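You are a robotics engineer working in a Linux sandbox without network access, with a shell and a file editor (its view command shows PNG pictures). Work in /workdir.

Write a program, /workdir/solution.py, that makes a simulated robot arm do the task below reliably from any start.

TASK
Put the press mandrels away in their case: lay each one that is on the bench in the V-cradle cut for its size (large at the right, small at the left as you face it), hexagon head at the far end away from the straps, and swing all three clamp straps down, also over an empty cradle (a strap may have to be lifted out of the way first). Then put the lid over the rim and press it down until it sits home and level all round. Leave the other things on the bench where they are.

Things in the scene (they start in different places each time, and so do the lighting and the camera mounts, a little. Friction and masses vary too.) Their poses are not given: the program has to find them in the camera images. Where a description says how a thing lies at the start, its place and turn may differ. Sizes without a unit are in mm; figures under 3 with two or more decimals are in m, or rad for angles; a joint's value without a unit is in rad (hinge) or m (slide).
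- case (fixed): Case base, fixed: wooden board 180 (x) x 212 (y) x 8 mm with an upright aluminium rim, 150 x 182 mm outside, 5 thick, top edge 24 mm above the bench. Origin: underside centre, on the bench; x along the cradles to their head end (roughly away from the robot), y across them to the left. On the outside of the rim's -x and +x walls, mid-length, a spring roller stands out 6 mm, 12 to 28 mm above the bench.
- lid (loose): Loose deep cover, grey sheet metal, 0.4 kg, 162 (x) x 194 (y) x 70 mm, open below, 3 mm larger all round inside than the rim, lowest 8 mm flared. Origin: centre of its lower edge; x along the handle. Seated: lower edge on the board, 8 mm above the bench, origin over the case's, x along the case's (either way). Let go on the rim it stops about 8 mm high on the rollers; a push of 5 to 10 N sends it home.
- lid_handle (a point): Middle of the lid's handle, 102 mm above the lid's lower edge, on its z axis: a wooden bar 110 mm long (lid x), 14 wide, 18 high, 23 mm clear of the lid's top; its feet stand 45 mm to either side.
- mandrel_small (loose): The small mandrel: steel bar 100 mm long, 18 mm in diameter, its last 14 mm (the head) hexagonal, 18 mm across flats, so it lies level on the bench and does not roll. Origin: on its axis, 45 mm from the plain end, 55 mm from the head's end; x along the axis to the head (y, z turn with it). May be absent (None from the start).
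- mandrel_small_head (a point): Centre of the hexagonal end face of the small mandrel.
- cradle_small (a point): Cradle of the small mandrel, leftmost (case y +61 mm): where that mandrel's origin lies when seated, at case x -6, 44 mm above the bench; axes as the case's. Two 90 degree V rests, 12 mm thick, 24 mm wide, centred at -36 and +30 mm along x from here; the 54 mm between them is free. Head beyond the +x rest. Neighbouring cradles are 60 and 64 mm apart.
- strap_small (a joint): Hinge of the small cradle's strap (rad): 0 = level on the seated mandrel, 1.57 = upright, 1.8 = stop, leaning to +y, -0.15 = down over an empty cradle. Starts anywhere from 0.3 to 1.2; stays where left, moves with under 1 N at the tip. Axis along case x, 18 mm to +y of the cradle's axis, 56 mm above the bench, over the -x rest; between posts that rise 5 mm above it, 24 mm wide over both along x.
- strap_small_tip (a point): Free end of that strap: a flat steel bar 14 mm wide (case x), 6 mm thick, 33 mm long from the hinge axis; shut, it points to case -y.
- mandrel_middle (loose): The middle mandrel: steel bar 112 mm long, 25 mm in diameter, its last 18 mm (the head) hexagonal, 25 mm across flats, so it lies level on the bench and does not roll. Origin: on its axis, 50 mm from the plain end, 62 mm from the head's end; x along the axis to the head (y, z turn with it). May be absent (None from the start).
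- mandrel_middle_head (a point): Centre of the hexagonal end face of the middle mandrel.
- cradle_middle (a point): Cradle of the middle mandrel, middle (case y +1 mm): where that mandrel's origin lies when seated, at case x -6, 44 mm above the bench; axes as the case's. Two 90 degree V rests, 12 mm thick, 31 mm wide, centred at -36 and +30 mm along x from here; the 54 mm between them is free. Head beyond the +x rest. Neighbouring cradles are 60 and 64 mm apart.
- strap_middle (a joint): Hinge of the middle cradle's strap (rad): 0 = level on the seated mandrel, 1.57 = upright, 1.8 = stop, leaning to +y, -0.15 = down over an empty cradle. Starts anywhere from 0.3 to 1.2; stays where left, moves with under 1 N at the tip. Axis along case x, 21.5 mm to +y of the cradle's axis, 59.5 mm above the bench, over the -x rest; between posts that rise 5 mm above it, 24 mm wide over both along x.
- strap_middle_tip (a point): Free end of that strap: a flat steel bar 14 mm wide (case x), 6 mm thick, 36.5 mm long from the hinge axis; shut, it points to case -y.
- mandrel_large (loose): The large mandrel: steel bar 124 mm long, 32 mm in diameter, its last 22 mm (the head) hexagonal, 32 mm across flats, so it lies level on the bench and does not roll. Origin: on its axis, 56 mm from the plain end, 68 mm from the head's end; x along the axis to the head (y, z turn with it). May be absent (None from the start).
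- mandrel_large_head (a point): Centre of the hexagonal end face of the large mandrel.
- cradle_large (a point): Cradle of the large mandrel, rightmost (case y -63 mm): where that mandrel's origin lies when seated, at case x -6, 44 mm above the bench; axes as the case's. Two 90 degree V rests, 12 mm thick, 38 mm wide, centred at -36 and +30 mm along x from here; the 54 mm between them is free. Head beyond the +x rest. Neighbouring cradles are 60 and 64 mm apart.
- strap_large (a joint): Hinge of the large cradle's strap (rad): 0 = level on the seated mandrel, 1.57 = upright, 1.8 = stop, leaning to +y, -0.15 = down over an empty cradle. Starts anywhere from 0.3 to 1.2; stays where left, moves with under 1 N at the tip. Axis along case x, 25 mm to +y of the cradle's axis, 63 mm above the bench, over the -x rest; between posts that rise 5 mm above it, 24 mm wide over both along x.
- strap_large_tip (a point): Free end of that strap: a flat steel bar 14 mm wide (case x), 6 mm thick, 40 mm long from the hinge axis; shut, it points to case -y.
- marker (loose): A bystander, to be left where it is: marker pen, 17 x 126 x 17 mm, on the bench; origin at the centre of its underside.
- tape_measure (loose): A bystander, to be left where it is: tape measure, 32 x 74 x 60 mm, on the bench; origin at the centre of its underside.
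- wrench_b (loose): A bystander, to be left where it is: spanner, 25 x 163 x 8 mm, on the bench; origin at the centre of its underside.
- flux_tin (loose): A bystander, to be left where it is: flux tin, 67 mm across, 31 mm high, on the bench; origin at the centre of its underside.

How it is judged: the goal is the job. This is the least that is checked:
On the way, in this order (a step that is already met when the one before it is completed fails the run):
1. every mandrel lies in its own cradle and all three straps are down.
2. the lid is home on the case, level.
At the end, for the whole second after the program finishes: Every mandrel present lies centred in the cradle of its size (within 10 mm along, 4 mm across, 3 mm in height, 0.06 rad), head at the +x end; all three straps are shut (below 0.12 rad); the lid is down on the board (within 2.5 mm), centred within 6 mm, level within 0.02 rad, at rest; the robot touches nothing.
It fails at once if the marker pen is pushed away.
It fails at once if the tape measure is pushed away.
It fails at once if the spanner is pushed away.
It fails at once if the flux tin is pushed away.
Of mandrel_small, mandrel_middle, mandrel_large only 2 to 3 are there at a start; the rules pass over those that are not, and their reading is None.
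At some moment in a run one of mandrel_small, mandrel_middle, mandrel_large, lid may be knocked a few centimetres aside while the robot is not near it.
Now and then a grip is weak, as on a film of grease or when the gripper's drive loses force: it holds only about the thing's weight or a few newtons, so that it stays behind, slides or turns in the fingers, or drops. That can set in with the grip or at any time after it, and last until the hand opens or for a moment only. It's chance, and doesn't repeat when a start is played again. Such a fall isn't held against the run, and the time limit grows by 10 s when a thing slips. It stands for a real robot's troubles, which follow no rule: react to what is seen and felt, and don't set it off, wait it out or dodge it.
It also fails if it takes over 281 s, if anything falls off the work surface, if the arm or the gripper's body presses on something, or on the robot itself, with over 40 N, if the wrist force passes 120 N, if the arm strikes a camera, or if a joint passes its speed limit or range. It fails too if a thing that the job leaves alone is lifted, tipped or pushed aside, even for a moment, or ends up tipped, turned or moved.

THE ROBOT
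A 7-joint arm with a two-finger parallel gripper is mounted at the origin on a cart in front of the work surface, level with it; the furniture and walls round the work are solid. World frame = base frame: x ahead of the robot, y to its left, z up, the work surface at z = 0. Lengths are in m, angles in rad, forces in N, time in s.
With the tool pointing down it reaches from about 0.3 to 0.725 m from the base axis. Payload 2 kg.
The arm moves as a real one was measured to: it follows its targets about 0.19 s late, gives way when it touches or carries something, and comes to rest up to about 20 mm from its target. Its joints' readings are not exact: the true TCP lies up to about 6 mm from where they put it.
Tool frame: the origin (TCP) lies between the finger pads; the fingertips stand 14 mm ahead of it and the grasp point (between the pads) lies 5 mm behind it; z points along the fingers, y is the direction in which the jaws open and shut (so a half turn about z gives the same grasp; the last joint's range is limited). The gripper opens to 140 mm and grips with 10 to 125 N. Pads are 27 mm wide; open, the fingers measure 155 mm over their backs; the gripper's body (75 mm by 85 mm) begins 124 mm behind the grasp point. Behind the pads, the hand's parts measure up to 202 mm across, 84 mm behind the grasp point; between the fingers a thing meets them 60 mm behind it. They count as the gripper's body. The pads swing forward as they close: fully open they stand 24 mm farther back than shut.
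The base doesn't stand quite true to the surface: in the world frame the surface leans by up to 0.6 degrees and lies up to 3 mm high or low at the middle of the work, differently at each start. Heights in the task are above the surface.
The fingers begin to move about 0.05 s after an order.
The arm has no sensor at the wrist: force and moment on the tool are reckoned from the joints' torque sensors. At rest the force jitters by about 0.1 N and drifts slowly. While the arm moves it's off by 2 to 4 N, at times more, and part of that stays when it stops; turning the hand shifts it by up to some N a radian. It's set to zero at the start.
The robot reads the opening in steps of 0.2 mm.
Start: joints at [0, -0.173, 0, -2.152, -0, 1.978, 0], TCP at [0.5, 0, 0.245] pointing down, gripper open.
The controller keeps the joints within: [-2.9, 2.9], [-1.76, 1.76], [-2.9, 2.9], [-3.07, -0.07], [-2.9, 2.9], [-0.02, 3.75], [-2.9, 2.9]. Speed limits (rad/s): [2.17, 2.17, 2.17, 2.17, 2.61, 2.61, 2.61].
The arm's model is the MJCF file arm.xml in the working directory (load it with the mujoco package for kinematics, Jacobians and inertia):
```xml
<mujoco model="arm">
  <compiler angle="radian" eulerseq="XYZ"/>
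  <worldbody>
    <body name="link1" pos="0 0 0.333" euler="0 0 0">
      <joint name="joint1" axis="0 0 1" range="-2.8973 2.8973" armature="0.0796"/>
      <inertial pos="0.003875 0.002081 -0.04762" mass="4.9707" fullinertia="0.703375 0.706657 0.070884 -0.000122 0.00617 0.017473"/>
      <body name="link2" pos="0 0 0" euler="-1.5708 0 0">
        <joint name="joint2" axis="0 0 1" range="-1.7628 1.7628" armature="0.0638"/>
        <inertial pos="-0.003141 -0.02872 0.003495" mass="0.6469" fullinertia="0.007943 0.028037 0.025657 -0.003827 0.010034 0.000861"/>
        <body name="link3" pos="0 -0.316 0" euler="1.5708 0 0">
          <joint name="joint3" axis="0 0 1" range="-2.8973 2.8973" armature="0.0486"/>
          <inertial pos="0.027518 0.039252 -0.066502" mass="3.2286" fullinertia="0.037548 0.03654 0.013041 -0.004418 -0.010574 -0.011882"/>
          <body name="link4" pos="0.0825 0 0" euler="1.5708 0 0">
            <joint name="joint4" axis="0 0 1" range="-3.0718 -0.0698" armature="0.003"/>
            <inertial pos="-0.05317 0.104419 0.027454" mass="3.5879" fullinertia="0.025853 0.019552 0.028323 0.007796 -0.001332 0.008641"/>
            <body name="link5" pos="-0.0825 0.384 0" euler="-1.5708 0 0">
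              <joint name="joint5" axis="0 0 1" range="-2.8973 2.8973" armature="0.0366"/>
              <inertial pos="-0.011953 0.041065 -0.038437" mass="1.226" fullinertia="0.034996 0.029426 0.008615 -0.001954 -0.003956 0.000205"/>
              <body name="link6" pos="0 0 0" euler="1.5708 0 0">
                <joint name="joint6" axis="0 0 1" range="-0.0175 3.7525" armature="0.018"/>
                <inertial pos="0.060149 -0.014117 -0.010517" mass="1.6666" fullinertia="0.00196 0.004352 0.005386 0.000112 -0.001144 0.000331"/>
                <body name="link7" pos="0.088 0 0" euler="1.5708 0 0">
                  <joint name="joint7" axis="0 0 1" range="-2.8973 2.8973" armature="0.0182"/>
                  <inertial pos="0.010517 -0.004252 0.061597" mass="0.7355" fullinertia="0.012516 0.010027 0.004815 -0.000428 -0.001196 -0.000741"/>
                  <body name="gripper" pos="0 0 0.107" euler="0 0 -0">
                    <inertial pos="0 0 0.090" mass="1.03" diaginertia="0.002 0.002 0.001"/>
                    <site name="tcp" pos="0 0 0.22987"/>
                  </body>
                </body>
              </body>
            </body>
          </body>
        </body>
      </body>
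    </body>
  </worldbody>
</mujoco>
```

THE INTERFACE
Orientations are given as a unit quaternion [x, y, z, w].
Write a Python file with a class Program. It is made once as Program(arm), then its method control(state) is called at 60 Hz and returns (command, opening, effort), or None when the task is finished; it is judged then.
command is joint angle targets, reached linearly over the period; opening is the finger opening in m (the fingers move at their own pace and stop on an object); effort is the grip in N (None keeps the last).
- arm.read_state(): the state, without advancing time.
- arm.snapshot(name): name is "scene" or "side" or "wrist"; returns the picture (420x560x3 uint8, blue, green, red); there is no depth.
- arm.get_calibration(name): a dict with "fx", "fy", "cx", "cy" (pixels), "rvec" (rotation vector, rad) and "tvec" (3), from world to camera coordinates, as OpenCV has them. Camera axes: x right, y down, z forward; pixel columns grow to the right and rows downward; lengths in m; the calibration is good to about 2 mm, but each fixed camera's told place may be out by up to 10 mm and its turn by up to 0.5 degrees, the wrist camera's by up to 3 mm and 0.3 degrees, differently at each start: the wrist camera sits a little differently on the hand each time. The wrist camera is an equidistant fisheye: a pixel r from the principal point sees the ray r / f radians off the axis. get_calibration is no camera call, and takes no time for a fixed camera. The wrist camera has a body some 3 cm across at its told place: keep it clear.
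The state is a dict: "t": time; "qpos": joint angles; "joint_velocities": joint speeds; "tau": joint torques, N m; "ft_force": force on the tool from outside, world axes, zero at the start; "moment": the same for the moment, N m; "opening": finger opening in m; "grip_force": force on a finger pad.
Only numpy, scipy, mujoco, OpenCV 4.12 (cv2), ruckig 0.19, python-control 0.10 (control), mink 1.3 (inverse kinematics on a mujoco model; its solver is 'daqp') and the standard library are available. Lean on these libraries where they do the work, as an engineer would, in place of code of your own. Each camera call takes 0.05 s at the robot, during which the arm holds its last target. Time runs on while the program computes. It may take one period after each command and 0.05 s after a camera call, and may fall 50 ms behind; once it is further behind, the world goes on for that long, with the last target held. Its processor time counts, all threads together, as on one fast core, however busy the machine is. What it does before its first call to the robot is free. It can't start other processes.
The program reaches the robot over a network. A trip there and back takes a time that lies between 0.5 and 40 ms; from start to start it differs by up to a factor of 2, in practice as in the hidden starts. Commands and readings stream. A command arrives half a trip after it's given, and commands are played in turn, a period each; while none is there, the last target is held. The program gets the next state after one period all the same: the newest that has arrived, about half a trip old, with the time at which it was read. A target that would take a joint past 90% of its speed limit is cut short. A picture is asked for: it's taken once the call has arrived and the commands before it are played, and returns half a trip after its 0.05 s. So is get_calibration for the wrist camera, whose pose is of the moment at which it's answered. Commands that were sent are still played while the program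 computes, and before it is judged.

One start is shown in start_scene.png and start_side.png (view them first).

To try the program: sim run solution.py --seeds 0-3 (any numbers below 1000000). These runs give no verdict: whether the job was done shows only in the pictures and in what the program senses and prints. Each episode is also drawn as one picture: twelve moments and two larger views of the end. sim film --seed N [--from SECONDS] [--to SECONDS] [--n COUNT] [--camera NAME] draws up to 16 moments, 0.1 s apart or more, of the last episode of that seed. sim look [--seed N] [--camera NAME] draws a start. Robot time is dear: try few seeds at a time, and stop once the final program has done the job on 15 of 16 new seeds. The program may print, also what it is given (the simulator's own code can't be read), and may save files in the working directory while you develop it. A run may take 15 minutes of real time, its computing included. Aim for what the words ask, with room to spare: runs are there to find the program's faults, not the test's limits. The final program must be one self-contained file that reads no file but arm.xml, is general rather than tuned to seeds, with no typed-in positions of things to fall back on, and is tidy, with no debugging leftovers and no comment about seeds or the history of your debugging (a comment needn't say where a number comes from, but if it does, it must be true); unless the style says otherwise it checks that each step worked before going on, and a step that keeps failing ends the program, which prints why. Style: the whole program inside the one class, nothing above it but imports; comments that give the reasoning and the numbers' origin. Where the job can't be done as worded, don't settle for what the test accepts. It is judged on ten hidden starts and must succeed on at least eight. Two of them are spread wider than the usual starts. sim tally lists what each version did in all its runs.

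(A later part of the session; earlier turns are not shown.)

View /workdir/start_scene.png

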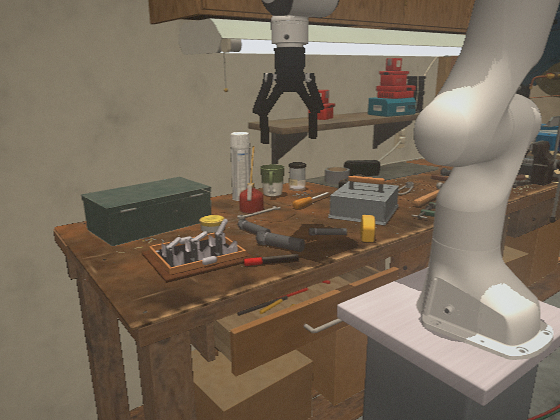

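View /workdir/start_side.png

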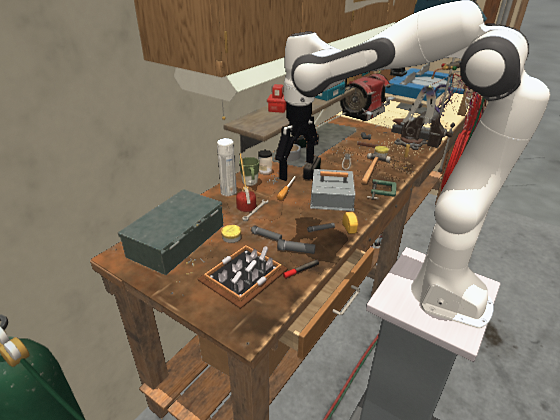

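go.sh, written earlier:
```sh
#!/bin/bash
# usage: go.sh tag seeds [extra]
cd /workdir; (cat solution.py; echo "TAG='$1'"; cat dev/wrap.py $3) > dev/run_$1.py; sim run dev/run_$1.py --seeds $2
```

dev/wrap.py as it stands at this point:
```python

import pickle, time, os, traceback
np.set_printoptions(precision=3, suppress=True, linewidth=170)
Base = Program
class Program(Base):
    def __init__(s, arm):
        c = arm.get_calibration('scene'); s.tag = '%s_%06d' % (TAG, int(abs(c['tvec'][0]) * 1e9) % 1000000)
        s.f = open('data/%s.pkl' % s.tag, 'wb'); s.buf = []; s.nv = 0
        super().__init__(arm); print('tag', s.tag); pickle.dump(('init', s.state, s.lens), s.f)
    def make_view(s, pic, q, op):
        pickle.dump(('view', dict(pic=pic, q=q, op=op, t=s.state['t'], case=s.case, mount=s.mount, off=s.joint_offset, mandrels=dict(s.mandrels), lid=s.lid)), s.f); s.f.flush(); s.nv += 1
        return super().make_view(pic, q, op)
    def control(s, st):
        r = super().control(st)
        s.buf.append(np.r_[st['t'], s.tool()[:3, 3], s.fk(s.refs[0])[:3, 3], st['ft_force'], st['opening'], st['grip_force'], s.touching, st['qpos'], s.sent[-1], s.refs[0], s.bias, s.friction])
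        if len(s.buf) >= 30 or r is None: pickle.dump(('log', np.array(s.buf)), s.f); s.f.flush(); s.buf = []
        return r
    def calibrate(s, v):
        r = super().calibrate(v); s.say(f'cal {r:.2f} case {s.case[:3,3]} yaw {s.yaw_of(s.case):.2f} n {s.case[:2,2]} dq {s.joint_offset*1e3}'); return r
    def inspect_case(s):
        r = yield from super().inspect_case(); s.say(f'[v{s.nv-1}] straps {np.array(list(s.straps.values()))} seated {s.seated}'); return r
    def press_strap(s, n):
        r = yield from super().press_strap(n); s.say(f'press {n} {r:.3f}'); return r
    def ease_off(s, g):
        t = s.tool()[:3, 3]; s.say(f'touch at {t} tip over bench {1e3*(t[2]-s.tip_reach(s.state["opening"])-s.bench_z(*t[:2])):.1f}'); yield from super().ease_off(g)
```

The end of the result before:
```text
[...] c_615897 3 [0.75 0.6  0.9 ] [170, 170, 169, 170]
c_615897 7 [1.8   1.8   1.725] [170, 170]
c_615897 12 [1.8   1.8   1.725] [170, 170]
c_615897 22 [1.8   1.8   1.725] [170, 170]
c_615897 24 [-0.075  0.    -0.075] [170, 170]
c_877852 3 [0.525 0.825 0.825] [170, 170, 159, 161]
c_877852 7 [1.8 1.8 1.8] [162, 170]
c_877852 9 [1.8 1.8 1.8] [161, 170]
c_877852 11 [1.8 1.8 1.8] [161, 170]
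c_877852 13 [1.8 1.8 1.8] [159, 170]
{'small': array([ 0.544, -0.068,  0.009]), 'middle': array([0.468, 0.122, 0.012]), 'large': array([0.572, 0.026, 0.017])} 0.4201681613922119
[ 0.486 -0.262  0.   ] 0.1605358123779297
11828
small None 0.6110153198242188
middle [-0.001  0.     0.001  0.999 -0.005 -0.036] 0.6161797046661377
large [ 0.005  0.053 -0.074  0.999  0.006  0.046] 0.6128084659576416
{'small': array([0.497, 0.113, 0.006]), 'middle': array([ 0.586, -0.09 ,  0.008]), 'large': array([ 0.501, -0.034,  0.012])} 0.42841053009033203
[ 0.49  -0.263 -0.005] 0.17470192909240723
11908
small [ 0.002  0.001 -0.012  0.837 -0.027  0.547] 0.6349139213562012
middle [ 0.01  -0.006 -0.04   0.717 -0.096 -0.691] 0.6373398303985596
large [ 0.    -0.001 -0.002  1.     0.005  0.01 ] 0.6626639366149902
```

```bash
cd /workdir; python - <<'EOF'
s=open('dev/wrap.py').read()
s=s[:s.index("    def ease_off")]+'''    def fit(s, *a, **k):
        s.lastfit = super().fit(*a, **k); return s.lastfit
    def check_hold(s, n, h):
        r = yield from super().check_hold(n, h); d = np.linalg.inv(s.tool() @ h) @ s.lastfit[0] if h is not None else np.eye(4)
        s.say(f'[v{s.nv-1}] hold {n} q {s.lastfit[1]:.2f} {d[:3,3]*1e3} pitch {d[2,0]:.2f} grip {s.state["grip_force"]:.0f}'); return r
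    def plan_grasp(s, n, v):
        g, o = super().plan_grasp(n, v); d = np.linalg.inv(s.mandrels[n]) @ g; m = s.mandrels[n]
        s.say(f'[v{s.nv-1}] grasp {n} at {m[:3,3]} yaw {s.yaw_of(m):.2f} pitch {m[2,0]:.2f} shift {d[0,3]*1e3:.0f} roll {d[2,1]:.2f} flip {d[0,0]<0} slack {1e3*(o-2*s.MANDRELS[n].radius):.0f}'); return g, o
    def find_fallen(s, v, n, near):
        r = super().find_fallen(v, n, near); s.say(f'[v{s.nv-1}] fallen {n} {None if r is None else (np.linalg.inv(s.case)@r)[:3,[3,0]].T.ravel()}'); return r
    def locate_lid(s):
        yield from super().locate_lid(); s.say(f'[v{s.nv-1}] lid {s.lid[:3,3]} rel {(np.linalg.inv(s.case)@s.lid)[:3,3]*1e3} yaw {s.yaw_of(s.lid):.2f} n {s.lid[:2,2]}')
'''
open('dev/wrap.py','w').write(s)
EOF
time dev/go.sh d 0-2
```

```text
seed 0: ran (110.2 s, 2.61 s of it while the program computed)
  peaks (forces smoothed over 0.04 s; joint_speed as a share of its limit): {'wrist_N': 26.95, 'joint_speed': 0.65}
  printed:
    tag d_418214
      11.9 s  cal 0.80 case [0.546 0.316 0.002] yaw 0.05 n [ 0.001 -0.008] dq [ 0.     3.856  2.76  -1.318 11.541 -3.512 30.892]
      11.9 s  mandrels on the bench: small, middle
      25.6 s  [v8] straps [1.8 1.8 0.9] seated set()
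      28.6 s  [v10] grasp small at [ 0.499 -0.126  0.009] yaw 0.50 pitch -0.00 shift -0 roll -0.01 flip False slack 18
      34.9 s  [v11] hold small q 1.00 [ 0.509  0.029 -0.214] pitch 0.01 grip 69
      37.4 s  [v12] hold small q 1.00 [0.905 0.435 1.859] pitch -0.01 grip 69
      44.3 s  [v14] straps [1.8 1.8 0.9] seated {'small'}
      44.3 s  the small mandrel is in its cradle
      47.5 s  [v16] grasp middle at [0.533 0.03  0.013] yaw 1.79 pitch 0.01 shift 0 roll 0.00 flip False slack 18
      54.1 s  [v17] hold middle q 0.95 [ 0.682  0.591 -0.318] pitch -0.02 grip 69
      56.2 s  [v18] hold middle q 0.82 [-0.295  0.638 -0.16 ] pitch -0.11 grip 69
      63.4 s  [v20] straps [1.8 1.8 0.9] seated {'small', 'middle'}
      63.4 s  the middle mandrel is in its cradle
      74.2 s  press large -0.112
      79.0 s  press middle -0.004
      83.8 s  press small -0.011
      86.7 s  [v25] straps [ 0.075  0.    -0.15 ] seated {'small', 'middle'}
      90.6 s  [v27] lid [ 0.514 -0.356 -0.001] rel [ -64.07  -670.102    1.732] yaw -0.22 n [ 0.002 -0.008]
     108.8 s  [v30] lid [0.546 0.317 0.01 ] rel [0.013 0.719 7.954] yaw 0.05 n [ 0.001 -0.006]
     108.8 s  the lid is home: -0.0 mm high, 0.002 rad aslant
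seed 1: ran (6.14 s, 0.14 s of it while the program computed)
  peaks (forces smoothed over 0.04 s; joint_speed as a share of its limit): {'wrist_N': 1.57, 'joint_speed': 0.26}
  printed:
    tag d_723706
       4.7 s  giving up: the case is nowhere to be seen
seed 2: ran (158.32 s, 8.91 s of it while the program computed)
  peaks (forces smoothed over 0.04 s; joint_speed as a share of its limit): {'wrist_N': 13.39, 'joint_speed': 0.61}
  printed:
    tag d_146637
      11.8 s  cal 0.77 case [ 0.498  0.262 -0.001] yaw 0.16 n [ 0.003 -0.005] dq [-0.     4.522  4.158 -1.001  9.82  -5.786 27.297]
      11.8 s  mandrels on the bench: middle, large
      25.6 s  [v8] straps [0.825 1.8   1.8  ] seated set()
      29.7 s  [v10] grasp middle at [0.544 0.104 0.01 ] yaw -3.07 pitch -0.00 shift 0 roll -0.00 flip True slack 18
      38.5 s  [v11] hold middle q 0.74 [0.044 0.202 0.608] pitch 0.02 grip 69
      49.1 s  [v13] grasp middle at [ 0.389 -0.031  0.009] yaw -1.57 pitch -0.01 shift 0 roll 0.00 flip False slack 18
      58.2 s  [v14] hold middle q 0.95 [-1.08   1.143 -0.105] pitch -0.02 grip 69
      60.4 s  [v15] hold middle q 0.78 [ 0.196  1.067 -0.071] pitch -0.10 grip 69
      67.5 s  [v17] straps [0.825 1.8   1.8  ] seated set()
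      71.1 s  [v20] fallen middle [-0.005  0.001  0.044  0.999 -0.     0.047]
      71.1 s  [v20] grasp middle at [0.494 0.262 0.043] yaw 0.16 pitch 0.04 shift 0 roll 0.00 flip False slack 18
      77.8 s  [v21] hold middle q 0.88 [0.964 1.243 5.278] pitch -0.15 grip 68
      78.6 s  [v22] hold middle q 0.77 [0.192 0.876 4.889] pitch -0.06 grip 76
      85.3 s  [v24] straps [0.825 1.8   1.8  ] seated set()
      88.9 s  [v27] fallen middle [-0.001  0.001  0.044  1.    -0.     0.017]
      88.9 s  [v27] grasp middle at [0.497 0.263 0.043] yaw 0.16 pitch 0.01 shift 0 roll -0.00 flip False slack 18
      95.5 s  [v28] hold middle q 0.90 [0.718 1.41  6.906] pitch -0.20 grip 68
      96.2 s  [v29] hold middle q 0.79 [-0.384  0.859  0.382] pitch -0.13 grip 68
     103.1 s  [v31] straps [0.825 1.8   1.8  ] seated set()
     106.7 s  [v34] fallen middle [-0.002  0.001  0.044  0.999 -0.005  0.032]
     106.7 s  [v34] grasp middle at [0.496 0.263 0.043] yaw 0.16 pitch 0.03 shift -0 roll -0.00 flip False slack 18
     113.4 s  [v35] hold middle q 0.92 [1.096 1.438 6.513] pitch -0.18 grip 68
     114.1 s  [v36] hold middle q 0.85 [-0.339  0.939  1.336] pitch -0.11 grip 68
     121.1 s  [v38] straps [0.825 1.8   1.8  ] seated set()
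     124.7 s  [v41] fallen middle [-0.001  0.001  0.044  1.    -0.002  0.012]
     124.7 s  [v41] grasp middle at [0.497 0.263 0.043] yaw 0.16 pitch 0.01 shift -4 roll 0.00 flip False slack 18
     131.2 s  [v42] hold middle q 0.92 [0.785 1.269 5.091] pitch -0.19 grip 68
     132.0 s  [v43] hold middle q 0.84 [0.758 1.341 5.387] pitch -0.20 grip 68
     138.9 s  [v45] straps [0.825 1.8   1.8  ] seated set()
     142.5 s  [v48] fallen middle [ 0.001  0.001  0.044  1.    -0.003  0.019]
     142.5 s  [v48] grasp middle at [0.499 0.263 0.043] yaw 0.16 pitch 0.02 shift -4 roll 0.00 flip False slack 18
     149.1 s  [v49] hold middle q 0.89 [0.723 1.439 6.107] pitch -0.20 grip 68
     149.9 s  [v50] hold middle q 0.89 [0.4   1.279 5.06 ] pitch -0.18 grip 68
     157.0 s  [v52] straps [0.825 1.8   1.8  ] seated set()
     157.0 s  giving up: the middle mandrel will not go into its cradle
seed 0 drawn, picture: /workdir/pics/film_10_0.png
seed 1 drawn, picture: /workdir/pics/film_10_1.png
seed 2 drawn, picture: /workdir/pics/film_10_2.png
3 run

real	2m59.710s
user	0m0.022s
sys	0m0.011s
```

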